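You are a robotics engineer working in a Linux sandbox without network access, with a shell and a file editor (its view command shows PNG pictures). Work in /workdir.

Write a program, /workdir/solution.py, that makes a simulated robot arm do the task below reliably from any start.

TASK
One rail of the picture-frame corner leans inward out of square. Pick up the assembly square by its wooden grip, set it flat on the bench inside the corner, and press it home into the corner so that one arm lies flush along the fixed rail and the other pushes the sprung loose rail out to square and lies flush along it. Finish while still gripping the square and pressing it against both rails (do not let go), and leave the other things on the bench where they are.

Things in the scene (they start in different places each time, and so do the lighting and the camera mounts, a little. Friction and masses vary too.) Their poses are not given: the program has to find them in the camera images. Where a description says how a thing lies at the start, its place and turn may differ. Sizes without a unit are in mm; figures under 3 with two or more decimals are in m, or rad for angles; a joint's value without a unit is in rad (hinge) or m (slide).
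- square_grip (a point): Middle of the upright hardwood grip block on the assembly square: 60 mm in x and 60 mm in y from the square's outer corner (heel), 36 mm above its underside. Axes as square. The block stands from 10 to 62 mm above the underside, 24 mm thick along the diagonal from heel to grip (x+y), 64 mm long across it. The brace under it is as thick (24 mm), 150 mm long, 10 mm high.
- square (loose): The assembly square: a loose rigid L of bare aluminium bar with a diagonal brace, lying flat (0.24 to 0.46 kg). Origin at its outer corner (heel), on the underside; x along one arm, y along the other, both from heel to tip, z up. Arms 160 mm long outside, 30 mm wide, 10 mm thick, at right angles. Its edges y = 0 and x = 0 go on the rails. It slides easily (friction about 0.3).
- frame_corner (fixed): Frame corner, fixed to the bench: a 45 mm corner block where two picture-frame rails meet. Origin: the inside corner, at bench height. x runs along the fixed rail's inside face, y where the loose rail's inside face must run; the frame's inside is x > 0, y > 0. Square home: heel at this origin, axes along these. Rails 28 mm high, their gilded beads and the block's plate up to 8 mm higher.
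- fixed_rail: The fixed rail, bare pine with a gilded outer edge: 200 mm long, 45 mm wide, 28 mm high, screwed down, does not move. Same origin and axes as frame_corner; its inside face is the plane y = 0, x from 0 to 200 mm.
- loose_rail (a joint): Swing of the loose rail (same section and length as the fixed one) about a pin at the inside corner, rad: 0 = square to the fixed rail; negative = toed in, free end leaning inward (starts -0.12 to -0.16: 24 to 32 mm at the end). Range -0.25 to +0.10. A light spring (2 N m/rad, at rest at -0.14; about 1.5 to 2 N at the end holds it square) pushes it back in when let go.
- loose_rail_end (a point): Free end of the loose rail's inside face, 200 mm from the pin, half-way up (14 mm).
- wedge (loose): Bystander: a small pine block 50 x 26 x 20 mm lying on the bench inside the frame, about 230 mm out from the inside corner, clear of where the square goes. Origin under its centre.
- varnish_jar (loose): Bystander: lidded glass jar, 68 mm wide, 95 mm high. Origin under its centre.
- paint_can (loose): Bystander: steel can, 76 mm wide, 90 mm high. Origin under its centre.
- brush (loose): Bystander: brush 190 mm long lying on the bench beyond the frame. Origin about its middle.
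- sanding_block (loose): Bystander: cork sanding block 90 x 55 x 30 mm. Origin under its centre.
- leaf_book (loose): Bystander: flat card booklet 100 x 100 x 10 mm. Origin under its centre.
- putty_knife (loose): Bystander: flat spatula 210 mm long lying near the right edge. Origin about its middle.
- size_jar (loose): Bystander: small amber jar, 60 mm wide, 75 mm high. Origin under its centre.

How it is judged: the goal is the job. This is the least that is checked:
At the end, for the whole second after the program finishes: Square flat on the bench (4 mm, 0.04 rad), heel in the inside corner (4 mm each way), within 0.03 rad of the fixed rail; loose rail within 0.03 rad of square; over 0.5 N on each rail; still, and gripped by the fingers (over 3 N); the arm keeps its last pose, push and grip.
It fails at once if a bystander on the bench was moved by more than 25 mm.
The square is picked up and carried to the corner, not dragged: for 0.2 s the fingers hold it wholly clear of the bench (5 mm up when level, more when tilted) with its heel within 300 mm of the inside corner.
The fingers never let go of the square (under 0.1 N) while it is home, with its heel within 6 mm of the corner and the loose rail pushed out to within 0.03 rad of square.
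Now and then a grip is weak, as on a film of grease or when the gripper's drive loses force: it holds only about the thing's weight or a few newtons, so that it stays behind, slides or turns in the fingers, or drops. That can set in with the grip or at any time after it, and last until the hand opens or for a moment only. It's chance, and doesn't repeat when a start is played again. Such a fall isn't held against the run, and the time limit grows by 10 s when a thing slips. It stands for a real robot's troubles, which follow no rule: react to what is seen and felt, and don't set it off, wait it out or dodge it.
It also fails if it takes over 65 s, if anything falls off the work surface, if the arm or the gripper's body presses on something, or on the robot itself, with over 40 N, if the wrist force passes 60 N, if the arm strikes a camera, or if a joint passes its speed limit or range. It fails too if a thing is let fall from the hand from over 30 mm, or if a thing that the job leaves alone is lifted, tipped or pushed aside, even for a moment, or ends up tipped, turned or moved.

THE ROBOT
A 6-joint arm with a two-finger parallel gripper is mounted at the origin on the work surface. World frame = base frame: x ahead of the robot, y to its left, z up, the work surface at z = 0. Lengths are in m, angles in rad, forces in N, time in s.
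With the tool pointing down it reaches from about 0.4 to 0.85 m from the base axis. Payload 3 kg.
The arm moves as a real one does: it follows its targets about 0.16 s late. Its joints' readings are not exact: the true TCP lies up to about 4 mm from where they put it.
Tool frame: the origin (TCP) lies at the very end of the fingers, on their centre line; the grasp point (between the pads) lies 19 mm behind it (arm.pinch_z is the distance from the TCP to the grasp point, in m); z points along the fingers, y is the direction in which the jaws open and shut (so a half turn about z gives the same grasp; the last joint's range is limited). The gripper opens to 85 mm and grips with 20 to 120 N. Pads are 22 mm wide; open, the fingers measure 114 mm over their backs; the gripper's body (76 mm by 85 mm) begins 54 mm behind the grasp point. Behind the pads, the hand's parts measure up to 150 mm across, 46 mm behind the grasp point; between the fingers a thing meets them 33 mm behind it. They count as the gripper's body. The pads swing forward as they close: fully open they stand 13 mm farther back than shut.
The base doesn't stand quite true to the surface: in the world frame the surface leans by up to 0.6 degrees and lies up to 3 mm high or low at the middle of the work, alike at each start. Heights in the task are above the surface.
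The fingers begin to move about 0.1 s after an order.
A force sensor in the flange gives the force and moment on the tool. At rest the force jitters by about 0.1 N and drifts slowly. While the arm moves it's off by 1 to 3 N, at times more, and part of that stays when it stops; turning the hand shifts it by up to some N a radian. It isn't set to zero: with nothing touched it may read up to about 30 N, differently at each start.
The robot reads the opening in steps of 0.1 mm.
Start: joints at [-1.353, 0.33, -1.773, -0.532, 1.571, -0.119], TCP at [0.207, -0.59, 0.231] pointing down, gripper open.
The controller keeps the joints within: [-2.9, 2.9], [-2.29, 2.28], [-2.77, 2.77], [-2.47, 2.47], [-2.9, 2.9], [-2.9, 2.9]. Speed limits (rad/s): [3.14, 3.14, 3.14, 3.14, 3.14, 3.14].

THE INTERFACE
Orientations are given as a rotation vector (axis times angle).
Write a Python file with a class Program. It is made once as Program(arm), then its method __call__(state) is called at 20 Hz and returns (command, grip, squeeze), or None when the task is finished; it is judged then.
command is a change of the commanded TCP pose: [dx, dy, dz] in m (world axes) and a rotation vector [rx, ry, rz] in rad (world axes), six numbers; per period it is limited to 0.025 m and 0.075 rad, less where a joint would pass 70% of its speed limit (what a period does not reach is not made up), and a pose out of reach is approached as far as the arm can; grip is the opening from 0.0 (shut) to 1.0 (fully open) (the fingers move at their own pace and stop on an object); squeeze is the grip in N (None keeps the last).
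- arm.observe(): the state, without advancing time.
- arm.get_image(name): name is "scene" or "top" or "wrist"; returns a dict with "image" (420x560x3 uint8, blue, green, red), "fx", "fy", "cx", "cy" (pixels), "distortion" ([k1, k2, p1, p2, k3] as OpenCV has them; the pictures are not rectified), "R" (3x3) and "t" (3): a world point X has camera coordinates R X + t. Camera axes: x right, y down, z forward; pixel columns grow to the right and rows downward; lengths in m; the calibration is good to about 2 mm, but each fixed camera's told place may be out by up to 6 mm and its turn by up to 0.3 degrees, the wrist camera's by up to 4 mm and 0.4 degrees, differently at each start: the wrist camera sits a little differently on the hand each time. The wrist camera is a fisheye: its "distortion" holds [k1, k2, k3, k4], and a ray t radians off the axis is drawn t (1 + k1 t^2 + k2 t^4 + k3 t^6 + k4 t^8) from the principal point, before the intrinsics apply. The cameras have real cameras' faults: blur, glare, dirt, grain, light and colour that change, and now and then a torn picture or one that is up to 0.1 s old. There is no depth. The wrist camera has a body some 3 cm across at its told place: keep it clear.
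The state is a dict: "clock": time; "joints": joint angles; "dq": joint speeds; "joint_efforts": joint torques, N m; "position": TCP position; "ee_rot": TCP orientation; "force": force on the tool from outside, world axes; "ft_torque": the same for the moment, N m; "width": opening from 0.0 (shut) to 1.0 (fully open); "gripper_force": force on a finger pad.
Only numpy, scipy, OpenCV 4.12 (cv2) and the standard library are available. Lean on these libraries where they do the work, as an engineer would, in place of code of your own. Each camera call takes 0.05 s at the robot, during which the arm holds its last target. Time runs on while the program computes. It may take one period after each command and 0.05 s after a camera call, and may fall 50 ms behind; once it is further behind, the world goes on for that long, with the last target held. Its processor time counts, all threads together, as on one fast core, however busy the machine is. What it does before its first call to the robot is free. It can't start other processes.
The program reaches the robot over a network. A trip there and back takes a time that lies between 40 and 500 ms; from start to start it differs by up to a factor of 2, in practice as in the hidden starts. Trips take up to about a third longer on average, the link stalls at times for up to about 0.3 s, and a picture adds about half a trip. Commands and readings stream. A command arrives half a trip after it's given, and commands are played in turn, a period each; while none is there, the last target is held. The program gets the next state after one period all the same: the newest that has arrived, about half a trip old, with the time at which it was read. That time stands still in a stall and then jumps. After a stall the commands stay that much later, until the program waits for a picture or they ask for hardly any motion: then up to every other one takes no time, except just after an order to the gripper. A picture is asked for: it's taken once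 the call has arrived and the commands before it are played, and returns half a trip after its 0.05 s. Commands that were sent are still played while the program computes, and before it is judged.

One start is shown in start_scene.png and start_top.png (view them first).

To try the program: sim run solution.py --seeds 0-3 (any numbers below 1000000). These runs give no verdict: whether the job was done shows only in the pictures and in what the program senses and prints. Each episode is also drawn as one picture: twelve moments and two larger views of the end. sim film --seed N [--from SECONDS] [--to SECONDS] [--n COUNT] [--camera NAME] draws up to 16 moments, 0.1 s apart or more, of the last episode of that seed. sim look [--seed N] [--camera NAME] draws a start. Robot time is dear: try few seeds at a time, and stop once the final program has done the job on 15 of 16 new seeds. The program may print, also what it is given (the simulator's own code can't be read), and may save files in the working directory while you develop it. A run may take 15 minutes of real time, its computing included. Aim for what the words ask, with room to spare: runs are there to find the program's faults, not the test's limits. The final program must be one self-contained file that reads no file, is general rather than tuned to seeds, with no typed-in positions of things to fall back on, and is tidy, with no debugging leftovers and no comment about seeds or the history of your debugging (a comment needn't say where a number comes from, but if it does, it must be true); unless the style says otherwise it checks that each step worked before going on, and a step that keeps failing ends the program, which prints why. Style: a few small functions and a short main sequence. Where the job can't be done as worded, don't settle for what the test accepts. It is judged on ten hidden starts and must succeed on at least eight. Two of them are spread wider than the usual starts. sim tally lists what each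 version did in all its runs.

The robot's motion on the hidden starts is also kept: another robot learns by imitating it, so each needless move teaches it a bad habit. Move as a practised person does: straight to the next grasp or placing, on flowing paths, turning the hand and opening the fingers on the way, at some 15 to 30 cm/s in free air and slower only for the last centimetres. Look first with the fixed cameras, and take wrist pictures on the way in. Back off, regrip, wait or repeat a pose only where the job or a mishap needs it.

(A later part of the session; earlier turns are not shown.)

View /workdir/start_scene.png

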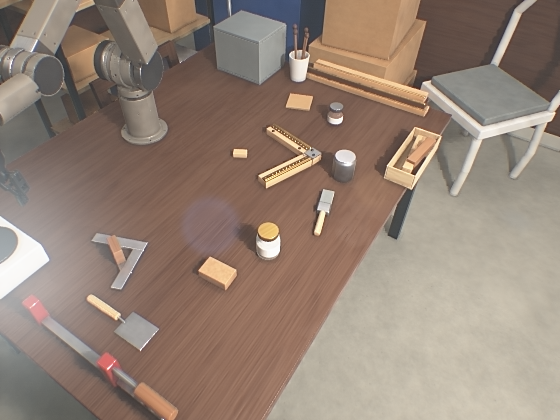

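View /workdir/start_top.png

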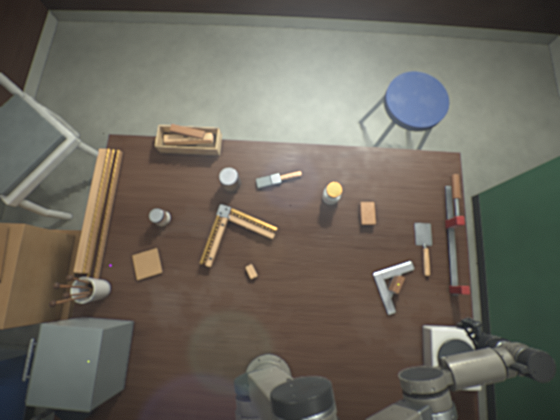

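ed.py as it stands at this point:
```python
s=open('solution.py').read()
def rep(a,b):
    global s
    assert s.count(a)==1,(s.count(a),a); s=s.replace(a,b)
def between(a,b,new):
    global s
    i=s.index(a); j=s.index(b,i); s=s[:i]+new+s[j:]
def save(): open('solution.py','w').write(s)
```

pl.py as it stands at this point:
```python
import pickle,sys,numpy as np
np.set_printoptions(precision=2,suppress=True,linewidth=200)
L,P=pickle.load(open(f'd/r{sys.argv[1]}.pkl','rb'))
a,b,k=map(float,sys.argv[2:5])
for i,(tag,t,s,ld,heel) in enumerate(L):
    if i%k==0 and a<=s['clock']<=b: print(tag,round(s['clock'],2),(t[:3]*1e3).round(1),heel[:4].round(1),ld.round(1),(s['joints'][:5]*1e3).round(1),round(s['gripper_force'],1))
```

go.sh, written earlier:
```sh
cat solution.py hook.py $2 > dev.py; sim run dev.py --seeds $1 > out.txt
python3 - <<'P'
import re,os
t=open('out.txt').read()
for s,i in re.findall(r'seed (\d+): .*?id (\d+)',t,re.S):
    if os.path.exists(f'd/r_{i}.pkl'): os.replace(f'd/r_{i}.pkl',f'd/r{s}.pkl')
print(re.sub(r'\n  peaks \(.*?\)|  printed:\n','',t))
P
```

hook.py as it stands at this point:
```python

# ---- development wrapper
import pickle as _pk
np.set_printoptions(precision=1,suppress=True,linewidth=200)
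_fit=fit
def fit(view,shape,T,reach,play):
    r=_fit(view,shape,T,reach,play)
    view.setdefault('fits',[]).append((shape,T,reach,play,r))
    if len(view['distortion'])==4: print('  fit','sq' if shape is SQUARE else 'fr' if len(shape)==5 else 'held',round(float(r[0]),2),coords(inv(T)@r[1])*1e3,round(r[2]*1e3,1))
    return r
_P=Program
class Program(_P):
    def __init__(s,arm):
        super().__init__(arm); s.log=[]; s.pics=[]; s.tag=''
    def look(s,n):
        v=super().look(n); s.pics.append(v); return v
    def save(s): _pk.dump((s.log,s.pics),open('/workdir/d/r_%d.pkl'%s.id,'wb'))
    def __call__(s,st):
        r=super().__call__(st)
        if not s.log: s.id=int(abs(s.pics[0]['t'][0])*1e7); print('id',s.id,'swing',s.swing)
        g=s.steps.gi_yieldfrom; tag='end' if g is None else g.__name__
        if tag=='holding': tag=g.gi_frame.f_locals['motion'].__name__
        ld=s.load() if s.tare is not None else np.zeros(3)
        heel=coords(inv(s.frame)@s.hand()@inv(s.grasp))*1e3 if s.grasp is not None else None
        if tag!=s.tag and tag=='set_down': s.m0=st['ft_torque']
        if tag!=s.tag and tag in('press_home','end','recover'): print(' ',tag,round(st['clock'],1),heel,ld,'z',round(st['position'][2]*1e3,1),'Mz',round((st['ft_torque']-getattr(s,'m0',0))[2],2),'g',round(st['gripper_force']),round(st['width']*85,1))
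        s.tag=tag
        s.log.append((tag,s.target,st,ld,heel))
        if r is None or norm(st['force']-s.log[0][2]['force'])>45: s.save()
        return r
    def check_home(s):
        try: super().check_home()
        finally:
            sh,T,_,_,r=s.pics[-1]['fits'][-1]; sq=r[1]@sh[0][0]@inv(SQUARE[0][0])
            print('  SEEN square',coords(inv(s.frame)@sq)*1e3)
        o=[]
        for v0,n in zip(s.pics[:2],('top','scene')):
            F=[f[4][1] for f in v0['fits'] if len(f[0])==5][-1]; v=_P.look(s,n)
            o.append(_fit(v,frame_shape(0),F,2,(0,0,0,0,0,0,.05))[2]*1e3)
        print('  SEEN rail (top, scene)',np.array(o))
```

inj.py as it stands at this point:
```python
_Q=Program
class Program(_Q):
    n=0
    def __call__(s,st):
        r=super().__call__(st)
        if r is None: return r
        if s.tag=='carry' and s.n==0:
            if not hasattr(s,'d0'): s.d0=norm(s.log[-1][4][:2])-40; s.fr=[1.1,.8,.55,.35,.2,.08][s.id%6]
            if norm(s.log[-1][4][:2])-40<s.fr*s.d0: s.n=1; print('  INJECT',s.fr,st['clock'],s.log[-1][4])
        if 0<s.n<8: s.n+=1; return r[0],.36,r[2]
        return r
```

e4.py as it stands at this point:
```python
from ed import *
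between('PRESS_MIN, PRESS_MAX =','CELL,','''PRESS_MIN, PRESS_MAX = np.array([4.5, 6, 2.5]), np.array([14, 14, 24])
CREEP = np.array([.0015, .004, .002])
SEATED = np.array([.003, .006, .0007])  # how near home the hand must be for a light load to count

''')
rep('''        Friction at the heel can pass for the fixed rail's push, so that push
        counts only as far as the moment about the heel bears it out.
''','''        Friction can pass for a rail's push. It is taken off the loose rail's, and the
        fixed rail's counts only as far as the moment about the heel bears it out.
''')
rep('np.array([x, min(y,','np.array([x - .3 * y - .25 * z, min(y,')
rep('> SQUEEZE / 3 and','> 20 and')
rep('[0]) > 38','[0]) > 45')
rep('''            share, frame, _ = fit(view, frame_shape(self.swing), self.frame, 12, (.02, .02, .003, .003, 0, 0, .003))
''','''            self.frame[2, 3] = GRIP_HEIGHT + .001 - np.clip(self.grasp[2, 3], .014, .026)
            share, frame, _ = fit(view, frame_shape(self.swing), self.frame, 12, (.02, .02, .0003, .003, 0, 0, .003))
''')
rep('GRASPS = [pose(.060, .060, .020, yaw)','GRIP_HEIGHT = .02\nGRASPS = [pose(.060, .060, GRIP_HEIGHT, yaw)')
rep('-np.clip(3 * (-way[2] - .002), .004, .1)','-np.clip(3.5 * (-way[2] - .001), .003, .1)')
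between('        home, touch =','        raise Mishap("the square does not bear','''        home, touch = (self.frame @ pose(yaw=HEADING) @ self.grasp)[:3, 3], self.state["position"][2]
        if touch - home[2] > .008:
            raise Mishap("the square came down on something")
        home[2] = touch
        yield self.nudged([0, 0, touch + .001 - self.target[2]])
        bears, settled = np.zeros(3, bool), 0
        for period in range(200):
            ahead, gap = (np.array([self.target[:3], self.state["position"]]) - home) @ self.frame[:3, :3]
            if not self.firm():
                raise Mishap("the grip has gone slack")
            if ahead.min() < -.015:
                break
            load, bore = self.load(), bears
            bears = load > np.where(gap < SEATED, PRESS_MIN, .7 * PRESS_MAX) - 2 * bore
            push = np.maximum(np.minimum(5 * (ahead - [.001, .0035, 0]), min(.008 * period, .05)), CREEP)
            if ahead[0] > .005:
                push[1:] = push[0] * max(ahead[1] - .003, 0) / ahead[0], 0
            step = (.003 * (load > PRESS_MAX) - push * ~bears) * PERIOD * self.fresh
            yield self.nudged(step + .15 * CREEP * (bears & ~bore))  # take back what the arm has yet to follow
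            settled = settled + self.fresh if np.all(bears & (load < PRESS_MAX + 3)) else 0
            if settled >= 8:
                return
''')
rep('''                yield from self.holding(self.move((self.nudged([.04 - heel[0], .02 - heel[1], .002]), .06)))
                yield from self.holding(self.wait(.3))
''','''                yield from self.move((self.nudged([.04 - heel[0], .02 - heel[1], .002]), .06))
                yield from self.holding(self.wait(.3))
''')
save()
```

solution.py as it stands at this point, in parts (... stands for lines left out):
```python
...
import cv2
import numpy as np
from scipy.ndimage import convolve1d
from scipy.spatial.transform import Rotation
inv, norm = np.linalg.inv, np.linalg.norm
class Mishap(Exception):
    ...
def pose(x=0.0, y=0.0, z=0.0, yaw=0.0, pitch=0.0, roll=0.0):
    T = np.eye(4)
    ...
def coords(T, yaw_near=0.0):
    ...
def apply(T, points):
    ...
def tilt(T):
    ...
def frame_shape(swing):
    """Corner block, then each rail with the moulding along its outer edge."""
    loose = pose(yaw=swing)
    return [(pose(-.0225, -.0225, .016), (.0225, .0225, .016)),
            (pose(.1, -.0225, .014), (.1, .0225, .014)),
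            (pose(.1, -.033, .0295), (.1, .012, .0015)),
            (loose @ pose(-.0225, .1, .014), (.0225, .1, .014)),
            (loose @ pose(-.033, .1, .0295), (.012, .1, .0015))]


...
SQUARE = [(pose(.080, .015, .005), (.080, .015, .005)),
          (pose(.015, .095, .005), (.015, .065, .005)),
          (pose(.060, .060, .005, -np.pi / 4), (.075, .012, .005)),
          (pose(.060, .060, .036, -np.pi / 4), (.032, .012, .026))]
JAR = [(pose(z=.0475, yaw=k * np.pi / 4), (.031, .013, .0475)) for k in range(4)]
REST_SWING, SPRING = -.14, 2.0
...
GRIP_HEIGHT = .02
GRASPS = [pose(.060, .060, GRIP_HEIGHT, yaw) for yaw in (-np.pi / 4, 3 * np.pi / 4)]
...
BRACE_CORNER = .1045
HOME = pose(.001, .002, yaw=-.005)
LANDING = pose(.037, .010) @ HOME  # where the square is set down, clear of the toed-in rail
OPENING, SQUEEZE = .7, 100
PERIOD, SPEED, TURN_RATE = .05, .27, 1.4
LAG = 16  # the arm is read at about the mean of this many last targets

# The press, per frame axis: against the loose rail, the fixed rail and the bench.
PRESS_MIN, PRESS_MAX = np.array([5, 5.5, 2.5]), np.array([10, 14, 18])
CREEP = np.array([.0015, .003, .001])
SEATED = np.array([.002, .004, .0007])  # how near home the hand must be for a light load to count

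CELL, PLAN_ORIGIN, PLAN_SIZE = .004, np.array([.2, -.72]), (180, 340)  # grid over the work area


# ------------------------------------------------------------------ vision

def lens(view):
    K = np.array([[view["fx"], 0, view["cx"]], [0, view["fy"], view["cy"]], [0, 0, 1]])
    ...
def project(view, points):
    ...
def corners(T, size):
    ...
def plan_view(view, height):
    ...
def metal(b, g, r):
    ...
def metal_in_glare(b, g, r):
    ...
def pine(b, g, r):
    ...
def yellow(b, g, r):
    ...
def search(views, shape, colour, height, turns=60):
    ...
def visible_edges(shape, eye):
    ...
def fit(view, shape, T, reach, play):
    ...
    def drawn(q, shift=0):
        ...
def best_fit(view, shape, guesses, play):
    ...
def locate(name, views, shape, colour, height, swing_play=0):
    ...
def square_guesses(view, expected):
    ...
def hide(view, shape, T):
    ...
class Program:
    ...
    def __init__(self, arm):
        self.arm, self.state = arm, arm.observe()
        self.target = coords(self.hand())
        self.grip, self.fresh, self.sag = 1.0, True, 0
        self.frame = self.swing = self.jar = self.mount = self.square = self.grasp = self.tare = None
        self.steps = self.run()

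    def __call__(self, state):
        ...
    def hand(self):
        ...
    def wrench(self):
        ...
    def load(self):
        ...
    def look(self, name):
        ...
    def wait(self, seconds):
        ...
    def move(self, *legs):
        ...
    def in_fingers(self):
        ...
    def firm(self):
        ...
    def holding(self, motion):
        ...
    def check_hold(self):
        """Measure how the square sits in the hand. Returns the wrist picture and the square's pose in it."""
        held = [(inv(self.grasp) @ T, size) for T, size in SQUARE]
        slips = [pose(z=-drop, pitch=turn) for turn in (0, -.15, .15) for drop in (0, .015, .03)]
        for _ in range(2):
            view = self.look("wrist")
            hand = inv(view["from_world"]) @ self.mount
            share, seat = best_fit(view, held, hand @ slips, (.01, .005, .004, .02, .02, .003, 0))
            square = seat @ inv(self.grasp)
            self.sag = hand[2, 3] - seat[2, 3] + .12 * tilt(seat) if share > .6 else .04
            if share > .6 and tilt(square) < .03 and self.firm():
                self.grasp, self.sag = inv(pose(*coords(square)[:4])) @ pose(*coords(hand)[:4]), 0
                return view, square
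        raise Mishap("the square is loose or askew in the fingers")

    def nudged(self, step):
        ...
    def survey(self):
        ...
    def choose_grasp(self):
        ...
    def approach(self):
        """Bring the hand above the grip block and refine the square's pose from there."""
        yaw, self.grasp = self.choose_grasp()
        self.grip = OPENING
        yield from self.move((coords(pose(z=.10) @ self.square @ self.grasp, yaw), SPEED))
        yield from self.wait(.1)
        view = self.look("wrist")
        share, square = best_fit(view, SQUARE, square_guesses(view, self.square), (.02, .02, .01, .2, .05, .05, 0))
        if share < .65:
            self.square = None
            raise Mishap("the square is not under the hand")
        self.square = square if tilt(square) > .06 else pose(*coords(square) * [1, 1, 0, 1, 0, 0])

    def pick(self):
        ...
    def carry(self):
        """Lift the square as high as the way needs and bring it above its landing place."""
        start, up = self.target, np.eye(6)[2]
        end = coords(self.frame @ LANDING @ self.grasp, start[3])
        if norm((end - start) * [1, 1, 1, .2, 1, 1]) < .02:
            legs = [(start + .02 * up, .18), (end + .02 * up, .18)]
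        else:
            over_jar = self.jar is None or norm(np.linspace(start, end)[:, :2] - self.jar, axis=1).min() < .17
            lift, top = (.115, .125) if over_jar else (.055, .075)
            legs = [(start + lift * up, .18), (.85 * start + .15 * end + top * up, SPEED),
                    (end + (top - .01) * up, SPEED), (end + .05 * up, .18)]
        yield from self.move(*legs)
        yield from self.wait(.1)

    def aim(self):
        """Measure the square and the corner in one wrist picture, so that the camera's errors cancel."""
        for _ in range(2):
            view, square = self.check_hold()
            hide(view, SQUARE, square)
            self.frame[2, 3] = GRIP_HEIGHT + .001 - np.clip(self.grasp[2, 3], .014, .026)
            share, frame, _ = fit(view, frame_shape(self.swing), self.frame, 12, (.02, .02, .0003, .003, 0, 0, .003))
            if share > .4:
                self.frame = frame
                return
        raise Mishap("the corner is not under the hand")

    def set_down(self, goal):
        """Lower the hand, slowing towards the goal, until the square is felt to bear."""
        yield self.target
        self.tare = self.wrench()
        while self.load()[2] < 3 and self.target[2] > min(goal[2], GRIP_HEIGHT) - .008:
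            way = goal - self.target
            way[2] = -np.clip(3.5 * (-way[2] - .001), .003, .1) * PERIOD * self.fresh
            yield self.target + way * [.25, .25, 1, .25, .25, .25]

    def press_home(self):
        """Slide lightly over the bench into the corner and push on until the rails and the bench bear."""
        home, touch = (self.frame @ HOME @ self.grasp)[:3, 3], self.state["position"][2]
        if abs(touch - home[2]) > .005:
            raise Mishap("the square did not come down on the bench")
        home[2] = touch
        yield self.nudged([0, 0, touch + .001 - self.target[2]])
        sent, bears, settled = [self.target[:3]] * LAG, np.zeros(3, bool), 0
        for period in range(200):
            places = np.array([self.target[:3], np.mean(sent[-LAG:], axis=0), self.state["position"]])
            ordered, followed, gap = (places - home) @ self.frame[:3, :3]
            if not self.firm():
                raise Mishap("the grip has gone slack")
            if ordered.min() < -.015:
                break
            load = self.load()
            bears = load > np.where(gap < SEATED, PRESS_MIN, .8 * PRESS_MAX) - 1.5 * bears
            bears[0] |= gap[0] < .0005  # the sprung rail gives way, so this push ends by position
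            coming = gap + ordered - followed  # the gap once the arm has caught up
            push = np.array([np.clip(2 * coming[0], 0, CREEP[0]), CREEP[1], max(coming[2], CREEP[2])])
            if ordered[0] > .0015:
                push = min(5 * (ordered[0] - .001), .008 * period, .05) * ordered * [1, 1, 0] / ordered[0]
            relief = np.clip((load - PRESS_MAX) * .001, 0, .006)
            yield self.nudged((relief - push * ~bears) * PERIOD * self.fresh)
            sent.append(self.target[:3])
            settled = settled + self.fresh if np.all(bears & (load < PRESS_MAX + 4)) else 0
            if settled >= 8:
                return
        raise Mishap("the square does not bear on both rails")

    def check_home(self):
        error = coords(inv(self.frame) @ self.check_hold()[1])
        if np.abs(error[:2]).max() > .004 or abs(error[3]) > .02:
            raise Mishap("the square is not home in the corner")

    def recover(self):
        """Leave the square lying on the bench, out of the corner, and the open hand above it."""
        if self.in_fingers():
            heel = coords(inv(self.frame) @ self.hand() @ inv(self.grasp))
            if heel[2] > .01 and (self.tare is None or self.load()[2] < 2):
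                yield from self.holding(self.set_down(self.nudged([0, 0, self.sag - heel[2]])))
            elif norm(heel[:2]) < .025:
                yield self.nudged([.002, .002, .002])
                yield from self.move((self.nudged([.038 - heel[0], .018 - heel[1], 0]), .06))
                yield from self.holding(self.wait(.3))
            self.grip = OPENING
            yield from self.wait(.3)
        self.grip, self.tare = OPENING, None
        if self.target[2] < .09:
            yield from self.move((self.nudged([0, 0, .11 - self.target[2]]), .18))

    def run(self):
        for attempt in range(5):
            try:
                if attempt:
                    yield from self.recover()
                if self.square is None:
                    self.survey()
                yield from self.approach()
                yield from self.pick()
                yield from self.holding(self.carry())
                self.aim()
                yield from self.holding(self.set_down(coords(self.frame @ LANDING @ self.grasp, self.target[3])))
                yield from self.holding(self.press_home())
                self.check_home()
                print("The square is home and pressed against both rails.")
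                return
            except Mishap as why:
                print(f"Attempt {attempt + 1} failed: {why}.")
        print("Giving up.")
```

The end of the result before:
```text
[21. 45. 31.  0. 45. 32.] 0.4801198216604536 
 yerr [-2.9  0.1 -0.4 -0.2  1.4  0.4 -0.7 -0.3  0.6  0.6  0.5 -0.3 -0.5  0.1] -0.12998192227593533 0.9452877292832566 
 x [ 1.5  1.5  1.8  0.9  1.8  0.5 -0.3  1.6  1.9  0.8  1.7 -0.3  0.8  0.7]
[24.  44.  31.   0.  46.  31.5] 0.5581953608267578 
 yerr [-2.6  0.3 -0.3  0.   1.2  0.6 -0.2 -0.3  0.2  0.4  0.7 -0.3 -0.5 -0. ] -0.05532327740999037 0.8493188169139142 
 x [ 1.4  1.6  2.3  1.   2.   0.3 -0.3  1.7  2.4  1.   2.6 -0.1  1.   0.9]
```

```bash
cd /workdir; cat > e6.py <<'E'
from ed import *
between('    return [(pose(-.0225','\n\n# A shape','''    return [(pose(-.023, -.023, .0158), (.023, .023, .0158)),
            (pose(.1, -.022, .014), (.1, .022, .014)),
            (pose(.1, -.034, .0295), (.1, .010, .0015)),
            (loose @ pose(-.022, .1, .014), (.022, .1, .014)),
            (loose @ pose(-.034, .1, .0295), (.010, .1, .0015))]
''')
rep('''            legs = [(start + .02 * up, .18), (end + .02 * up, .18)]
''','''            legs = [(start + .03 * up, .18)]
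''')
rep('''(end + (top - .01) * up, SPEED), (end + .05 * up, .18)]
        yield from self.move(*legs)
        yield from self.wait(.1)''','''(end + (top - .01) * up, SPEED)]
        yield from self.move(*legs, (end + .05 * up, .18))
        yield from self.wait(.15)''')
rep('''        yield from self.wait(.1)
        view''','''        yield from self.wait(.15)
        view''')
rep('''        self.square = square if tilt''','''        if self.bench is None:
            self.bench = self.frame[2, 3] = square[2, 3]  # the bench's height as the wrist camera sees it
        self.square = square if tilt''')
rep('self.frame = self.swing = self.jar = self.mount = self.square = self.grasp = self.tare = None','self.frame = self.swing = self.jar = self.square = self.bench = None\n        self.mount = self.grasp = self.tare = None')
rep('if share > .6 and tilt(square) < .03 and self.firm():','if share > .6 and tilt(square) < .03 and norm((seat - hand)[:3, 3]) < .015 and self.firm():')
between('    def aim','    def set_down','''    def aim(self, swing):
        """The square's coords() in the frame, both from one wrist picture so that the camera's errors cancel."""
        for _ in range(2):
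            view, square = self.check_hold()
            hide(view, SQUARE, square)
            share, frame, _ = fit(view, frame_shape(swing), self.frame, 12, (.02, .02, 0, .003, 0, 0, .003))
            if share > .4:
                self.frame = frame
                return coords(inv(frame) @ square)
        raise Mishap("the corner is not under the hand")

''')
rep('3.5 * (-way[2] - .001)','3.5 * (-way[2] - .0015)')
between('    def check_home','    def recover','''    def place(self):
        """Set the square down inside the corner and press until a wrist picture shows it home."""
        self.aim(self.swing)
        yield from self.holding(self.set_down(coords(self.frame @ LANDING @ self.grasp, self.target[3])))
        for _ in range(2):
            yield from self.holding(self.press_home())
            x, y, _, yaw, _, _ = self.aim(0)
            if x < .0028 and y < .004 and abs(yaw) < .02:
                return
        raise Mishap("the square is not home in the corner")

''')
between('                self.aim()\n','                print("The square','                yield from self.place()\n')
save()
h=open('hook.py').read()
h=h[:h.index('    def check_home')].replace("        if tag=='holding'","        if tag=='place': g=g.gi_yieldfrom; tag=g.__name__\n        if tag=='holding'")
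h+='''    def aim(s,sw):
        r=super().aim(sw)
        if sw==0: print('  SEEN square',r*1e3)
        return r
    def place(s):
        for t in super().place(): yield t
'''
h=h[:h.index('    def place')]
h=h.replace("        if r is None or","""        if r is None:
            o=[]
            for v0,n in zip(s.pics[:2],('top','scene')):
                F=[f[4][1] for f in v0['fits'] if len(f[0])==5][-1]; v=_P.look(s,n)
                o.append(_fit(v,frame_shape(0),F,2,(0,0,0,0,0,0,.05))[2]*1e3)
            for _ in range(4): _P.look(s,'top')
            s.state=s.arm.observe(); print('  SEEN rail',np.array(o),'load later',s.load(),round(s.state['gripper_force']))
        if r is None or""")
open('hook.py','w').write(h)
E
python3 e6.py; bash go.sh 20-27 | grep -v "drawn\|id "
```

```text
seed 20: stopped at 65.00 s: out of time (65.0 s, 0.47 s of it while the program computed): {'wrist_N': 40.59, 'joint_speed': 0.25}
      fit sq 0.91 [ 6.  -1.1  1.8  8.1  1.3 -5.5] -0.0
      fit held 0.85 [-0.7 -0.4  0.1  0.8 -1.1 -0.2] 0.0
      fit fr 0.88 [ 4.  -2.8 -0.   0.3  0.  -0. ] 0.3
      press_home 10.7 [37.8 12.4 -0.1 -5.1  1.3  1.3] [0.1 0.1 3.4] z 21.4 Mz 0.03 g 99 22.8
      fit held 0.9 [-0.1 -0.3 -0.1 -0.3 -3.1 -0. ] -0.0
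      fit fr 0.59 [-1.5  0.6 -0.  -0.   0.  -0. ] -0.0
      SEEN square [ 2.9  0.6 -0.  -5.5  3.1  5.2]
      fit held 0.94 [ -0.5  -0.3  -0.4   3.5 -11.6   0. ] -0.0
      fit fr 0.7 [-4.3  0.  -0.   0.4  0.   0. ] 0.3
      SEEN square [ 5.7  0.5 -0.3 -2.4  8.6 11.1]
    Attempt 1 failed: the square is not home in the corner.
      recover 18.6 [ 5.7  0.5 -0.4 -2.4  0.5  2.8] [0.1 8.2 2.6] z 22.0 Mz 0.26 g 99 22.8
      fit sq 0.91 [-0.3  0.3  1.6 -4.7  2.1 -1.1] -0.0
      fit held 0.84 [-0.7 -0.4  0.6  2.3 -2.1 -0.1] 0.0
      fit fr 0.56 [ 3.4 -0.7 -0.   1.   0.   0. ] 0.9
      press_home 27.7 [38.5 11.9 -0.4 -4.3  0.4  1.2] [-0.4  0.7  4.9] z 21.2 Mz 0.03 g 98 22.8
      fit held 0.96 [ -0.5  -0.4  -0.2   5.8 -11.    0.2] -0.0
      fit fr 0.64 [-3.6  0.7  0.   0.5 -0.   0. ] 0.5
      SEEN square [ 5.8 -0.1 -0.4  0.8  7.4 12.4]
    Attempt 2 failed: the square does not bear on both rails.
      recover 42.5 [ 5.9 -0.   0.1  0.8 -1.2  4.5] [ 8.3  7.7 -5. ] z 22.5 Mz 0.63 g 98 22.8
      fit sq 0.89 [ 0.1  0.7  1.7 -7.1  3.7  1.8] -0.0
      fit held 0.82 [-1.2 -0.4  0.9  3.1  0.  -0.1] 0.0
      fit fr 0.56 [ 3.7 -0.6 -0.   1.3  0.   0. ] 1.2
      press_home 51.0 [38.3 11.9  0.2 -4.6  0.6  0.6] [-0.4 -0.2  4.2] z 21.5 Mz 0.03 g 98 22.8
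      fit held 0.94 [-0.4 -0.4 -0.5  4.5 -9.7  0.1] -0.0
      fit fr 0.66 [-3.7  0.5  0.   0.6  0.   0. ] 0.6
      SEEN square [ 5.7 -0.2 -0.  -0.9  7.4 11. ]
seed 21: ran (19.25 s, 0.45 s of it while the program computed): {'wrist_N': 22.85, 'joint_speed': 0.32}
      fit sq 0.9 [-7.7 -6.5  0.7 16.   0.5 -3.1] -0.0
      fit held 0.96 [-0.9 -1.1 -1.2  0.1 -8.   0. ] 0.0
      fit fr 0.83 [ 0.3  6.7 -0.   0.3  0.  -0. ] 0.0
      press_home 11.8 [38.7 12.2 -0.8 -5.1 -1.5 -1.2] [-0.5  0.1  3.6] z 21.6 Mz 0.01 g 98 22.8
      fit held 0.86 [-0.9  0.1 -1.4  2.6 -6.5 -0.1] -0.0
      fit fr 0.86 [ 0.2  0.7 -0.   0.1  0.   0. ] -0.0
      SEEN square [ 0.7  1.4 -1.9 -2.6 -5.3 -3.3]
    The square is home and pressed against both rails.
      end 15.9 [ 0.7  1.4 -2.  -2.6 -0.8  1.4] [0.1 7.9 4.1] z 22.0 Mz 0.25 g 100 22.8
      SEEN rail [ 12.8 -12.8] load later [0.2 7.9 4.2] 100
seed 22: stopped at 67.25 s: the force at the wrist passed 60 N (67.25 s, 0.46 s of it while the program computed): {'wrist_N': 60.27, 'joint_speed': 0.23}
      fit sq 0.88 [-2.7 -3.2 -1.7 12.4 -2.4  2.5] 0.0
      fit held 0.83 [-0.2 -0.8 -1.4  3.3 -2.2 -0.1] -0.0
      fit fr 0.84 [-3.3  0.3  0.   1.7  0.   0. ] 1.5
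      press_home 10.8 [38.  11.9  0.8 -3.5  1.4  1.2] [-0.3 -0.1  4.1] z 20.6 Mz -0.01 g 98 22.8
      fit held 0.89 [-0.3 -0.5 -0.4  8.7 -9.  -0. ] -0.0
      fit fr 0.54 [-3.3  0.3  0.  -0.3 -0.   0. ] -0.3
      SEEN square [5.5 1.2 0.6 3.8 7.1 8.2]
    Attempt 1 failed: the square ran into something.
      recover 14.9 [ 4.3  1.1  0.2  3.8 -1.3  2.3] [12.4  5.8 37.4] z 20.7 Mz 0.87 g 103 22.8
      fit sq 0.89 [-0.3  1.4 -1.4 -6.5  1.1  2.1] -0.0
      fit held 0.88 [-1.7 -0.8 -4.3  2.8  9.6  0. ] -0.0
      fit fr 0.56 [-0.2 -0.2 -0.   0.3  0.  -0. ] 0.2
      press_home 22.5 [38.  11.7  4.3 -4.3  1.2  0.4] [ 0.5 -0.7  3.5] z 27.3 Mz -0.01 g 99 22.7
    Attempt 2 failed: the square does not bear on both rails.
      recover 32.5 [ 3.9  2.1  4.4 -4.  -2.4  2.3] [10.   0.9  4.7] z 27.7 Mz 0.3 g 99 22.7
      fit sq 0.9 [-0.   0.9 -1.5  1.6  0.6  2.6] -0.0
      fit held 0.86 [-1.2 -0.8 -1.5  2.5  0.9 -0. ] -0.0
      fit fr 0.55 [-0.  -0.  -0.   0.4  0.   0. ] 0.3
      press_home 41.0 [37.8 11.8  1.2 -4.4  1.7  0.5] [-0.7 -0.5  6.7] z 21.3 Mz 0.03 g 98 22.8
    Attempt 3 failed: the square does not bear on both rails.
      recover 51.0 [ 3.5  1.9  1.9 -3.2 -0.3  3.2] [16.   2.2  4.6] z 22.3 Mz 0.74 g 100 22.8
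      fit sq 0.89 [ 1.3  1.8 -1.4 -0.8  1.3  1. ] -0.0
      fit held 0.85 [-0.8 -0.8 -1.3  2.2 -0.3 -0. ] -0.0
      fit fr 0.58 [ 0.1 -0.  -0.   0.3  0.   0. ] 0.2
      press_home 59.3 [37.9 12.3  1.2 -5.   1.3  1.4] [0.5 0.  3. ] z 21.2 Mz 0.04 g 98 22.8
      fit held 0.89 [ 0.  -0.3 -0.1  6.1 -4.4 -0. ] -0.0
      fit fr 0.6 [-1.1  0.5  0.  -0.1 -0.   0. ] -0.1
      SEEN square [5.4 1.3 1.3 1.9 3.  5.1]
    Attempt 4 failed: the square ran into something.
      recover 67.1 [ 5.4  1.4  0.9  1.9 -1.5  2.1] [16.   1.2 34.8] z 21.3 Mz 0.68 g 104 22.8
seed 23: ran (17.99 s, 0.44 s of it while the program computed): {'wrist_N': 19.22, 'joint_speed': 0.58}
      fit sq 0.87 [ 5.5 -3.7  3.4 -0.5 -5.3  3.9] 0.0
      fit held 0.9 [-0.2 -0.9  1.7 -1.2 -6.9 -0. ] -0.0
      fit fr 0.79 [ 1.6  0.6 -0.   1.3  0.   0. ] 1.2
      press_home 11.5 [37.6 12.4 -0.3 -5.4  1.5  1.1] [-0.2  0.5  4.3] z 21.3 Mz -0.02 g 99 22.8
      fit held 0.94 [-0.4 -0.4  0.1  4.8 -9.4 -0.1] -0.0
      fit fr 0.87 [ 0.2  0.3 -0.  -0.1 -0.   0. ] -0.1
      SEEN square [ 1.1 -1.1 -0.  -0.5  8.1  8.5]
    The square is home and pressed against both rails.
      end 14.9 [ 1.2 -1.1 -0.1 -0.4  1.5  1.7] [ 1.6 10.9 10.1] z 21.5 Mz 0.42 g 100 22.8
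      SEEN rail [ 13.6 -25.3] load later [ 1.8 10.9  9.8] 100
seed 24: ran (18.32 s, 0.51 s of it while the program computed): {'wrist_N': 21.71, 'joint_speed': 0.23}
      fit sq 0.89 [-1.9 -3.1 -0.8 12.1 -4.1  1.5] 0.0
      fit held 0.87 [-1.   1.9 -1.6  4.5 -2.8  0.2] -0.0
      fit fr 0.81 [ 0.6  1.9 -0.  -1.7 -0.  -0. ] 0.0
      press_home 11.5 [37.8 12.2  0.  -5.2 -0.2 -1.2] [0.3 0.  4.6] z 20.8 Mz -0.04 g 98 22.8
      fit held 0.84 [-0.7  0.3 -2.9  3.3 -3.   0.1] -0.0
      fit fr 0.88 [-0.3  1.1 -0.  -0.4  0.   0. ] 0.0
      SEEN square [ 1.5  0.4 -2.9 -0.6 -2.4 -0.9]
    The square is home and pressed against both rails.
      end 14.6 [ 1.5  0.4 -3.  -0.6 -0.4  1.1] [ 3.1 12.2 12. ] z 21.0 Mz 0.69 g 100 22.8
      SEEN rail [  1.7 -35.6] load later [ 3.  12.2 12.2] 100
seed 25: ran (17.93 s, 0.54 s of it while the program computed): {'wrist_N': 11.02, 'joint_speed': 0.36}
      fit sq 0.88 [ -0.4   2.1  -0.1   8.1 -14.7  -1.9] 0.0
      fit held 0.99 [ -1.3   1.5  -1.6   0.4 -12.2  -0.1] -0.0
      fit fr 0.76 [-3.1  1.8  0.   3.1  0.  -0. ] 0.0
      press_home 11.8 [37.9 11.7 -0.  -4.3 -0.3 -1.3] [-0.5  0.2  3.2] z 21.5 Mz 0.02 g 98 22.8
      fit held 0.95 [ -0.3   0.3   0.4   2.  -13.1   0.2] -0.0
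      fit fr 0.7 [-0.6 -0.2 -0.   0.7  0.  -0. ] 0.0
      SEEN square [  2.2   1.8   0.6  -3.6 -10.1  -8.2]
    The square is home and pressed against both rails.
      end 14.9 [ 2.2  1.9  0.5 -3.7 -0.8  0.9] [3.7 7.6 3.2] z 21.9 Mz 0.42 g 99 22.8
      SEEN rail [-12.4 -12.9] load later [4.  7.5 2.9] 99
seed 26: ran (17.65 s, 0.48 s of it while the program computed): {'wrist_N': 13.28, 'joint_speed': 0.33}
      fit sq 0.81 [-2.1 -6.2  1.1  3.2  8.   5.8] 0.0
      fit held 0.86 [-0.   0.2 -1.4  0.2 -5.1 -0.1] 0.0
      fit fr 0.69 [-1.4  1.3 -0.   1.6  0.   0. ] 1.4
      press_home 11.4 [37.7 12.4 -1.2 -5.1  1.5  1.2] [ 0.2 -0.1  3. ] z 21.4 Mz 0.0 g 98 22.8
      fit held 0.78 [ 0.1  0.2  0.7 -6.1 -5.2 -0.1] -0.0
      fit fr 0.81 [ 0.5  0.1 -0.   0.5 -0.  -0. ] 0.5
      SEEN square [ -0.1   1.1  -0.1 -12.2   4.5   5.6]
    The square is home and pressed against both rails.
      end 14.5 [ -0.1   1.2  -0.2 -12.2   0.9   1.7] [1.6 8.4 5.9] z 21.9 Mz 0.32 g 99 22.8
      SEEN rail [-7.8 -4.9] load later [1.5 8.3 5.9] 99
seed 27: ran (16.66 s, 0.5 s of it while the program computed): {'wrist_N': 15.94, 'joint_speed': 0.35}
      fit sq 0.91 [10.4 -0.4 -2.2 14.   0.6  8. ] -0.0
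      fit held 0.82 [-1.1 -2.5 -1.9  0.9 -2.8 -0.2] 0.0
      fit fr 0.85 [ 7.1  2.  -0.   2.   0.   0. ] 1.9
      press_home 10.3 [39.2 11.5  1.4 -3.1 -0.7  1.1] [ 0.2 -0.1  3.9] z 21.3 Mz 0.03 g 99 22.8
      fit held 0.91 [-0.  -0.6 -1.1  2.  -6.2 -0.1] -0.0
      fit fr 0.84 [ 0.5  0.1 -0.  -0.1 -0.   0. ] -0.1
      SEEN square [ 1.  -0.4  0.5 -3.3  6.3 10.3]
    The square is home and pressed against both rails.
      end 13.9 [ 1.  -0.3  0.3 -3.3  1.9  5.8] [3.7 6.  6.8] z 21.6 Mz 0.2 g 99 22.8
      SEEN rail [ 19.2 -20.7] load later [3.6 6.2 6.7] 99
8 run
```

```bash
cd /workdir; python3 pl.py 22 21.9 23.2 2; cat > t9.py <<'E'
import pickle,sys
from solution import *
np.set_printoptions(precision=1,suppress=True,linewidth=220);cv2.setNumThreads(1)
def box(x0,x1,y0,y1,z0,z1): return pose((x0+x1)/2e3,(y0+y1)/2e3,(z0+z1)/2e3),((x1-x0)/2e3,(y1-y0)/2e3,(z1-z0)/2e3)
def shape(p,sw):
    a,b,h,pi,po,ph=p;R=lambda B:(pose(yaw=sw)@B[0],B[1])
    return [box(-po,-pi,-po,-pi,0,ph),box(0,200,-b,0,0,28),box(0,200,-b,-a,28,h),R(box(-b,0,0,200,0,28)),R(box(-b,-a,0,200,28,h))]
for i in sys.argv[1:]:
    L,P=pickle.load(open(f'd/r{i}.pkl','rb'));F=None
    for v in P[3:]:
        for f in v.get('fits',[]):
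            if len(f[0])!=5 or abs(coords(f[0][3][0])[3])<.05: continue
            sw=coords(f[0][3][0])[3]
            if F is None:F=f[4][1]
            o=[]
            for p,sp in(((24,44,31,0,46,31.5),.003),((24,44,31,0,46,31.5),.02),((21,45,31,0,45,32),.02)):
                r=[fit(v,shape(p,sw),F@pose(.011*np.cos(a),.011*np.sin(a)),12,(.02,.02,0,.003,0,0,sp)) for a in np.arange(6)*np.pi/3]
                e=np.array([[*coords(inv(F)@x[1])[[0,1,3]],x[2]] for x in r])*1e3
                o+=['| %.2f'%np.mean([x[0] for x in r]),e.mean(0),'%.1f'%np.ptp(e[:,0])]
            print(i,*o)
E
OPENBLAS_NUM_THREADS=1 python3 t9.py 20 22 21 23 24 25 26 27 0 3 6 7 12
```

```text
set_down 21.91 [453.1 151.8  28.7] [38.7 11.7 19.6 -4. ] [0.2 0.5 0.1] [  168.2   565.9 -2431.  -1426.6  1570.3] 98.0
set_down 22.02 [453.1 151.8  27.4] [38.4 11.7 13.8 -4.1] [0.4 0.3 0.5] [  168.3   590.8 -2429.5 -1450.3  1570.3] 98.0
set_down 22.11 [453.1 151.8  26.5] [38.3 11.7 10.2 -4.1] [0.7 0.1 0.3] [  168.2   605.7 -2428.6 -1464.   1570.3] 98.0
set_down 22.22 [453.1 151.8  25.9] [38.3 11.7  7.4 -4.1] [ 0.8  0.3 -0.3] [  168.2   617.7 -2427.7 -1475.1  1570.3] 98.0
set_down 22.32 [453.1 151.8  25.4] [38.2 11.7  5.6 -4.2] [0.7 0.1 0.3] [  168.2   625.  -2427.2 -1481.9  1570.3] 98.0
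set_down 22.42 [453.1 151.8  25.1] [38.1 11.7  4.5 -4.2] [ 0.2 -0.1  1.9] [  168.3   629.9 -2426.8 -1486.6  1570.3] 98.5
press_home 22.5 [453.1 151.8  28.3] [37.9 11.7  4.1 -4.3] [ 0.2 -1.1  5. ] [  168.3   632.5 -2426.4 -1489.7  1570.1] 99.0
press_home 22.62 [454.3 152.2  28.3] [37.7 11.9  3.7 -4.3] [ 0.5 -1.1  8.9] [  168.3   635.1 -2426.  -1492.5  1569.2] 99.5
press_home 22.71 [457.  153.2  28.3] [37.6 11.9  3.6 -4.4] [-0.2 -0.1  9.1] [  168.3   635.6 -2426.  -1493.3  1569.2] 99.6
press_home 22.81 [461.3 154.8  28.3] [37.5 11.9  3.6 -4.3] [-0.1 -0.2  9.2] [  168.3   635.6 -2425.9 -1493.2  1569.2] 99.6
press_home 22.84 [463.7 155.7  28.3] [37.5 12.   3.8 -4.4] [-0.8  1.   6.4] [  168.2   635.2 -2426.  -1493.2  1569.1] 99.0
press_home 22.84 [463.7 155.7  28.3] [37.5 12.   3.8 -4.4] [-0.8  1.   6.4] [  168.2   635.2 -2426.  -1493.2  1569.1] 99.0
press_home 23.09 [468.6 157.5  28.3] [33.4 11.8  4.5 -6. ] [-0.1  0.3  0.5] [  168.2   630.4 -2411.  -1470.2  1568.9] 98.4
Traceback (most recent call last):
  File "/workdir/t9.py", line 9, in <module>
    L,P=pickle.load(open(f'd/r{i}.pkl','rb'));F=None
                    ~~~~^^^^^^^^^^^^^^^^^^^^
FileNotFoundError: [Errno 2] No such file or directory: 'd/r20.pkl'
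```

```bash
cd /workdir; OPENBLAS_NUM_THREADS=1 python3 t9.py 22 21 23 24 25 26 27 0 3 6 7 12; python3 pl.py 22 42 50 10
```

```text
22 | 0.84 [ 0.2 -0.   1.6  1.4] 0.0 | 0.81 [ 0.8 -0.   0.4  9.2] 0.0 | 0.82 [ 0.9 -0.   0.3  9.3] 0.0
22 | 0.57 [-3.5  0.   0.3  0.3] 0.2 | 0.81 [ 0.6 -0.   0.9 32.2] 0.0 | 0.79 [ 0.8  0.1  0.9 32.5] 0.0
22 | 0.56 [-3.5 -0.   0.4  0.3] 0.3 | 0.82 [ 0.6  0.1  0.9 32.8] 0.0 | 0.80 [ 0.8  0.1  0.9 33.4] 0.0
22 | 0.57 [-3.6 -0.   0.3  0.2] 0.2 | 0.81 [ 0.6  0.   0.9 33.1] 0.0 | 0.80 [ 0.7  0.   0.9 33.2] 0.0
21 | 0.81 [-0.1 -0.   0.3  0. ] 0.1 | 0.81 [-0.1 -0.   0.3  0.1] 0.0 | 0.68 [-0.1  1.   0.8  0.2] 0.1
23 | 0.79 [ 0.  -0.   0.9  0.9] 0.0 | 0.52 [ 0.3 -0.1  0.6 29.6] 0.1 | 0.72 [ 0.2 -0.1  0.   3.8] 0.0
24 | 0.81 [-0.1  0.1 -1.3  0. ] 0.0 | 0.81 [-0.1  0.1 -1.3  0.2] 0.1 | 0.70 [-0.1  0.1 -1.  -0. ] 0.1
25 | 0.77 [-0.1 -0.3  2.8  0. ] 0.1 | 0.76 [-0.1 -0.3  2.8  0.6] 0.1 | 0.54 [-0.1  0.9 -0.1  0.3] 0.1
26 | 0.69 [ 0.1 -0.   1.3  1.1] 0.0 | 0.69 [ 0.4 -0.1  0.3  5.8] 0.0 | 0.68 [ 0.5 -0.3  0.1  6.8] 0.0
27 | 0.84 [ 0.1 -0.1  1.6  1.5] 0.0 | 0.70 [ 0.4 -0.1  0.2  9.1] 0.3 | 0.75 [ 0.4 -0.2  0.1  5.8] 0.0
0 | 0.72 [-0.4 -0.3  2.2  2. ] 0.0 | 0.76 [ 0.4 -0.4  0.4 14.3] 0.0 | 0.77 [ 0.6 -0.1  0.5 15. ] 0.0
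3 | 0.81 [-0.2  0.1  0.8  0.7] 0.0 | 0.79 [-0.  -0.   0.1  3.7] 0.0 | 0.76 [0.3 0.1 0.  4. ] 0.0
6 | 0.74 [-0.1 -0.1  1.8  1.7] 0.0 | 0.74 [ 0.4 -0.1  0.2  9.8] 0.0 | 0.62 [ 0.5 -0.1  0.2 10.6] 0.0
7 | 0.84 [-0.5  0.2  2.2  1.9] 0.0 | 0.84 [ 0.1 -0.   0.5 12. ] 0.0 | 0.70 [ 0.3  0.   0.4 12.4] 0.0
12 | 0.67 [-0.8 -0.2  2.   1.9] 0.0 | 0.80 [ 0.6 -0.2  0.6 19.2] 0.0 | 0.75 [ 0.9 -0.1  0.5 19.6] 0.0
press_home 42.41 [487.  165.4  22. ] [ 3.7  2.9  3.6 -4.2] [12.4 -0.5  3.2] [  181.6   662.5 -2310.5 -1403.   1569.1] 98.6
press_home 42.92 [485.7 165.2  22. ] [ 3.8  2.3  2.7 -3. ] [10.7  0.5  1.6] [  182.7   664.3 -2308.3 -1400.8  1569. ] 98.6
press_home 43.39 [485.5 165.2  22. ] [ 3.7  2.3  2.7 -3.1] [10.4  0.7  1.4] [  182.7   664.3 -2308.3 -1400.8  1569. ] 98.5
press_home 43.92 [485.2 165.1  22. ] [ 3.7  2.3  2.7 -3. ] [10.5  0.5  1.4] [  182.8   664.2 -2308.3 -1400.9  1569. ] 98.5
press_home 44.42 [484.7 165.1  22. ] [ 3.7  2.3  2.7 -3.7] [11.5  0.9  2.1] [  182.8   664.3 -2308.3 -1400.9  1569. ] 98.6
press_home 44.91 [483.9 165.   22. ] [ 3.7  2.3  2.7 -3.8] [11.4  0.9  2. ] [  182.7   664.2 -2308.3 -1400.8  1569. ] 98.6
press_home 45.42 [483.1 165.   22. ] [ 3.7  2.3  2.7 -3.8] [11.6  0.7  2.2] [  182.7   664.2 -2308.3 -1400.8  1569. ] 98.6
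press_home 45.91 [485.7 165.2  22. ] [ 3.9  2.3  2.9 -3.7] [ 5.   0.  -1.2] [  182.8   664.2 -2309.7 -1403.1  1569.1] 98.3
press_home 46.42 [487.2 166.1  21.5] [ 3.7  2.3  3.  -3.8] [11.9 -0.1 -0.8] [  182.8   664.3 -2309.3 -1403.   1569. ] 98.5
press_home 46.92 [485.3 165.4  21.4] [ 3.6  1.9  2.  -3.2] [10.5  3.8  3.7] [  184.2   666.4 -2307.  -1401.5  1567.6] 99.4
press_home 47.41 [485.1 165.2  21.4] [ 3.6  1.9  2.  -3.3] [10.5  3.7  3.8] [  184.2   666.4 -2307.  -1401.5  1567.7] 99.4
press_home 47.92 [484.8 165.1  21.4] [ 3.6  1.9  2.  -3.3] [10.4  3.8  3.8] [  184.2   666.4 -2307.  -1401.5  1567.6] 99.4
press_home 48.4 [484.6 165.1  21.4] [ 3.6  1.9  2.  -3.3] [10.6  3.7  3.6] [  184.2   666.4 -2307.1 -1401.5  1567.6] 99.4
press_home 48.92 [484.3 165.1  21.4] [ 3.6  1.9  2.1 -3.3] [10.5  3.9  3.7] [  184.2   666.4 -2307.  -1401.5  1567.6] 99.4
press_home 49.4 [484.  165.   21.4] [ 3.6  1.9  2.  -3.2] [10.7  3.7  3.6] [  184.2   666.4 -2307.  -1401.5  1567.6] 99.4
press_home 49.92 [483.7 165.   21.4] [ 3.6  1.9  2.  -3.2] [10.6  3.8  3.6] [  184.2   666.5 -2307.1 -1401.5  1567.7] 99.4
```

```bash
cd /workdir; cat > e7.py <<'E'
from ed import *
between('    def aim','    def set_down','''    def aim(self):
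        """Measure the square and the corner in one wrist picture, so that the camera's errors cancel."""
        for _ in range(2):
            view, square = self.check_hold()
            hide(view, SQUARE, square)
            share, frame, _ = fit(view, frame_shape(self.swing), self.frame, 12, (.02, .02, 0, .003, 0, 0, .02))
            if share > .4:
                self.frame = frame
                return
        raise Mishap("the corner is not under the hand")

''')
between('    def place','    def recover','''    def place(self):
        """Set the square down inside the corner and press until a wrist picture shows it home."""
        self.aim()
        yield from self.holding(self.set_down(coords(self.frame @ LANDING @ self.grasp, self.target[3])))
        for _ in range(2):
            yield from self.holding(self.press_home())
            x, y, _, yaw, _, _ = coords(inv(self.frame) @ self.check_hold()[1])
            if abs(x) < .003 and abs(y) < .004 and abs(yaw) < .018:
                return
        raise Mishap("the square is not home in the corner")

''')
rep('''            bears[0] |= gap[0] < .0005  # the sprung rail gives way, so this push ends by position
''','''            bears[0] |= gap[0] < 0  # the sprung rail gives way, so this push may end by position
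''')
rep('np.clip(2 * coming[0], 0, CREEP[0])','np.clip(1.5 * (coming[0] + .0005), 0, CREEP[0])')
rep('np.array([10, 14, 18])\nCREEP = np.array([.0015,','np.array([10, 14, 18])\nCREEP = np.array([.0012,')
rep('SEATED = np.array([.002,','SEATED = np.array([.003,')
save()
h=open('hook.py').read()
h=h[:h.index('    def aim')]+'''    def check_hold(s):
        r=super().check_hold()
        if s.target[2]<.04: print('  SEEN square',coords(inv(s.frame)@r[1])*1e3)
        return r
'''
open('hook.py','w').write(h.replace("if r is None or","if r is None or st['clock']>63 or"))
E
python3 e7.py; sed "s/0,.003,0,0,sp/0,.03,0,0,sp/" t9.py > t10.py; OPENBLAS_NUM_THREADS=1 python3 t10.py 21 24 25 1 2 4 5 | cut -c1-45;  bash go.sh 20-22 | grep -v "drawn\|id \|fit"; bash go.sh 28-32 | grep -v "drawn\|id \|fit"
```

```text
21 | 0.83 [-0.1 -0.1  0.9  0. ] 0.1 | 0.83 [-
24 | 0.82 [-0.   0.4 -3.8  0. ] 0.1 | 0.81 [ 
25 | 0.71 [-0.3 -0.9 11.3  0. ] 0.3 | 0.71 [-
1 | 0.53 [-0.6 -0.5 15.1 -0. ] 0.5 | 0.55 [-0
2 | 0.76 [-0.1 -0.2 -0.5  0. ] 0.1 | 0.76 [-0
4 | 0.73 [ 0.1 -0.5  5.3  0. ] 0.1 | 0.73 [ 0
5 | 0.78 [-0.3 -1.5  9.8  0. ] 0.0 | 0.78 [-0
seed 20: ran (18.03 s, 0.45 s of it while the program computed): {'wrist_N': 15.28, 'joint_speed': 0.2}
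      press_home 10.8 [37.7 12.4 -0.1 -5.1  1.6  1.3] [ 0.3 -0.4  5.9] z 21.2 Mz 0.01 g 99 22.8
      SEEN square [ 0.9  1.1  0.3 -5.7  1.9  4.1]
    The square is home and pressed against both rails.
      end 15.3 [ 0.9  1.1  0.2 -5.7  1.   3.2] [0.8 9.8 9.4] z 21.5 Mz 0.44 g 100 22.8
      SEEN rail [ 15.6 -18.3] load later [0.9 9.9 9.5] 100
seed 21: ran (19.77 s, 0.48 s of it while the program computed): {'wrist_N': 18.75, 'joint_speed': 0.32}
      press_home 11.9 [38.7 12.3 -0.8 -5.  -1.5 -0.8] [-0.4  0.3  4. ] z 21.5 Mz 0.01 g 98 22.8
      SEEN square [ 0.6  2.  -2.  -2.  -5.  -3.5]
    The square is home and pressed against both rails.
      end 16.4 [ 0.6  2.  -2.  -2.  -1.7  0. ] [ 1.5 11.6  8.2] z 21.8 Mz 0.55 g 101 22.8
      SEEN rail [17.2 -8.7] load later [ 1.8 11.4  8.1] 101
seed 22: ran (17.35 s, 0.44 s of it while the program computed): {'wrist_N': 14.28, 'joint_speed': 0.19}
      press_home 10.4 [37.9 11.9  2.  -4.6  1.5  1.2] [-0.4 -0.1  5.1] z 23.5 Mz -0.04 g 99 22.8
      SEEN square [1.4 1.8 1.6 0.7 4.1 6. ]
    The square is home and pressed against both rails.
      end 14.3 [1.5 1.9 1.4 0.6 0.3 2.4] [3.3 9.8 3.1] z 23.8 Mz 0.5 g 99 22.8
      SEEN rail [  7.6 -21.3] load later [3.4 9.9 3.1] 99
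3 run

seed 28: ran (58.88 s, 0.46 s of it while the program computed): {'wrist_N': 15.47, 'joint_speed': 0.6}
    Attempt 1 failed: the square is loose or askew in the fingers.
      recover 8.6 [ 39.3  20.8  50.1   6.5 -10.6   6.9] [0. 0. 0.] z 69.0 Mz -0.18 g 98 22.8
    Attempt 2 failed: the square is loose or askew in the fingers.
      recover 25.5 [38.  12.3 43.  -5.  -0.6  2.1] [0. 0. 0.] z 61.0 Mz -0.18 g 98 22.8
      recover 43.4 [47.2  6.4 42.  -8.4  0.1  1.4] [-2.1 -0.9  3.7] z 68.0 Mz -0.01 g 98 22.8
      press_home 52.5 [38.  11.9 -4.8 -4.6  1.3  0.4] [-0.3  1.2  5.3] z 21.1 Mz -0.0 g 98 22.8
      SEEN square [ 2.   1.6 -3.4  0.2  9.2 11.4]
    The square is home and pressed against both rails.
      end 55.8 [ 2.   1.7 -3.5  0.1  1.6  3.9] [3.8 7.9 1.9] z 21.5 Mz 0.52 g 99 22.8
      SEEN rail [12.9 -3.9] load later [2.8 7.7 1.5] 99
seed 29: ran (17.75 s, 0.44 s of it while the program computed): {'wrist_N': 12.78, 'joint_speed': 0.35}
      press_home 10.9 [37.9 12.2  0.3 -5.  -0.4 -1.3] [-0.3 -0.1  3.6] z 20.8 Mz -0.04 g 98 22.8
      SEEN square [ 1.   2.2 -0.7 -2.  -6.1 -5.7]
    The square is home and pressed against both rails.
      end 15.0 [ 1.   2.2 -0.7 -2.   0.1  0.3] [-1.5 11.8  5.5] z 21.2 Mz 0.4 g 99 22.8
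      SEEN rail [ 16.2 -14. ] load later [-1.3 11.7  5.8] 99
seed 30: ran (18.21 s, 0.48 s of it while the program computed): {'wrist_N': 32.75, 'joint_speed': 0.55}
      press_home 11.4 [38.  12.4  1.9 -5.   1.1  1.3] [0.  0.2 4.5] z 21.4 Mz 0.03 g 99 22.8
      SEEN square [ 0.2  1.8  2.6 -7.9  2.5  5.6]
    The square is home and pressed against both rails.
      end 14.9 [ 0.2  1.9  2.4 -7.9  0.2  3.3] [2.9 9.9 6. ] z 21.9 Mz 0.52 g 100 22.8
      SEEN rail [ -6.5 -11.3] load later [2.8 9.9 5.8] 100
seed 31: ran (17.26 s, 0.48 s of it while the program computed): {'wrist_N': 16.42, 'joint_speed': 0.57}
      press_home 11.0 [37.9 12.3  1.9 -5.1  1.3  1. ] [0.  0.  4.4] z 21.3 Mz 0.02 g 99 22.8
      SEEN square [ 1.  -0.3  2.2 -3.6  7.6 11.7]
    The square is home and pressed against both rails.
      end 14.5 [ 1.  -0.2  2.  -3.6  1.6  5.7] [2.3 7.6 7.4] z 21.8 Mz 0.34 g 99 22.8
      SEEN rail [ 20.9 -13.5] load later [2.2 7.7 7.4] 99
seed 32: ran (17.45 s, 0.45 s of it while the program computed): {'wrist_N': 22.69, 'joint_speed': 0.26}
      press_home 11.5 [37.8 12.2  0.2 -5.1  1.2  0.8] [ 0.1 -0.1  3.1] z 21.6 Mz -0.05 g 98 22.8
      SEEN square [ 0.3  0.5  1.  -7.8  4.3  5.1]
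    The square is home and pressed against both rails.
      end 14.7 [ 0.3  0.6  0.9 -7.8  1.6  2.4] [ 0.7 10.  13.4] z 21.7 Mz 0.26 g 100 22.8
      SEEN rail [ 7.5 -4.7] load later [ 0.9  9.8 13.3] 100
5 run
```

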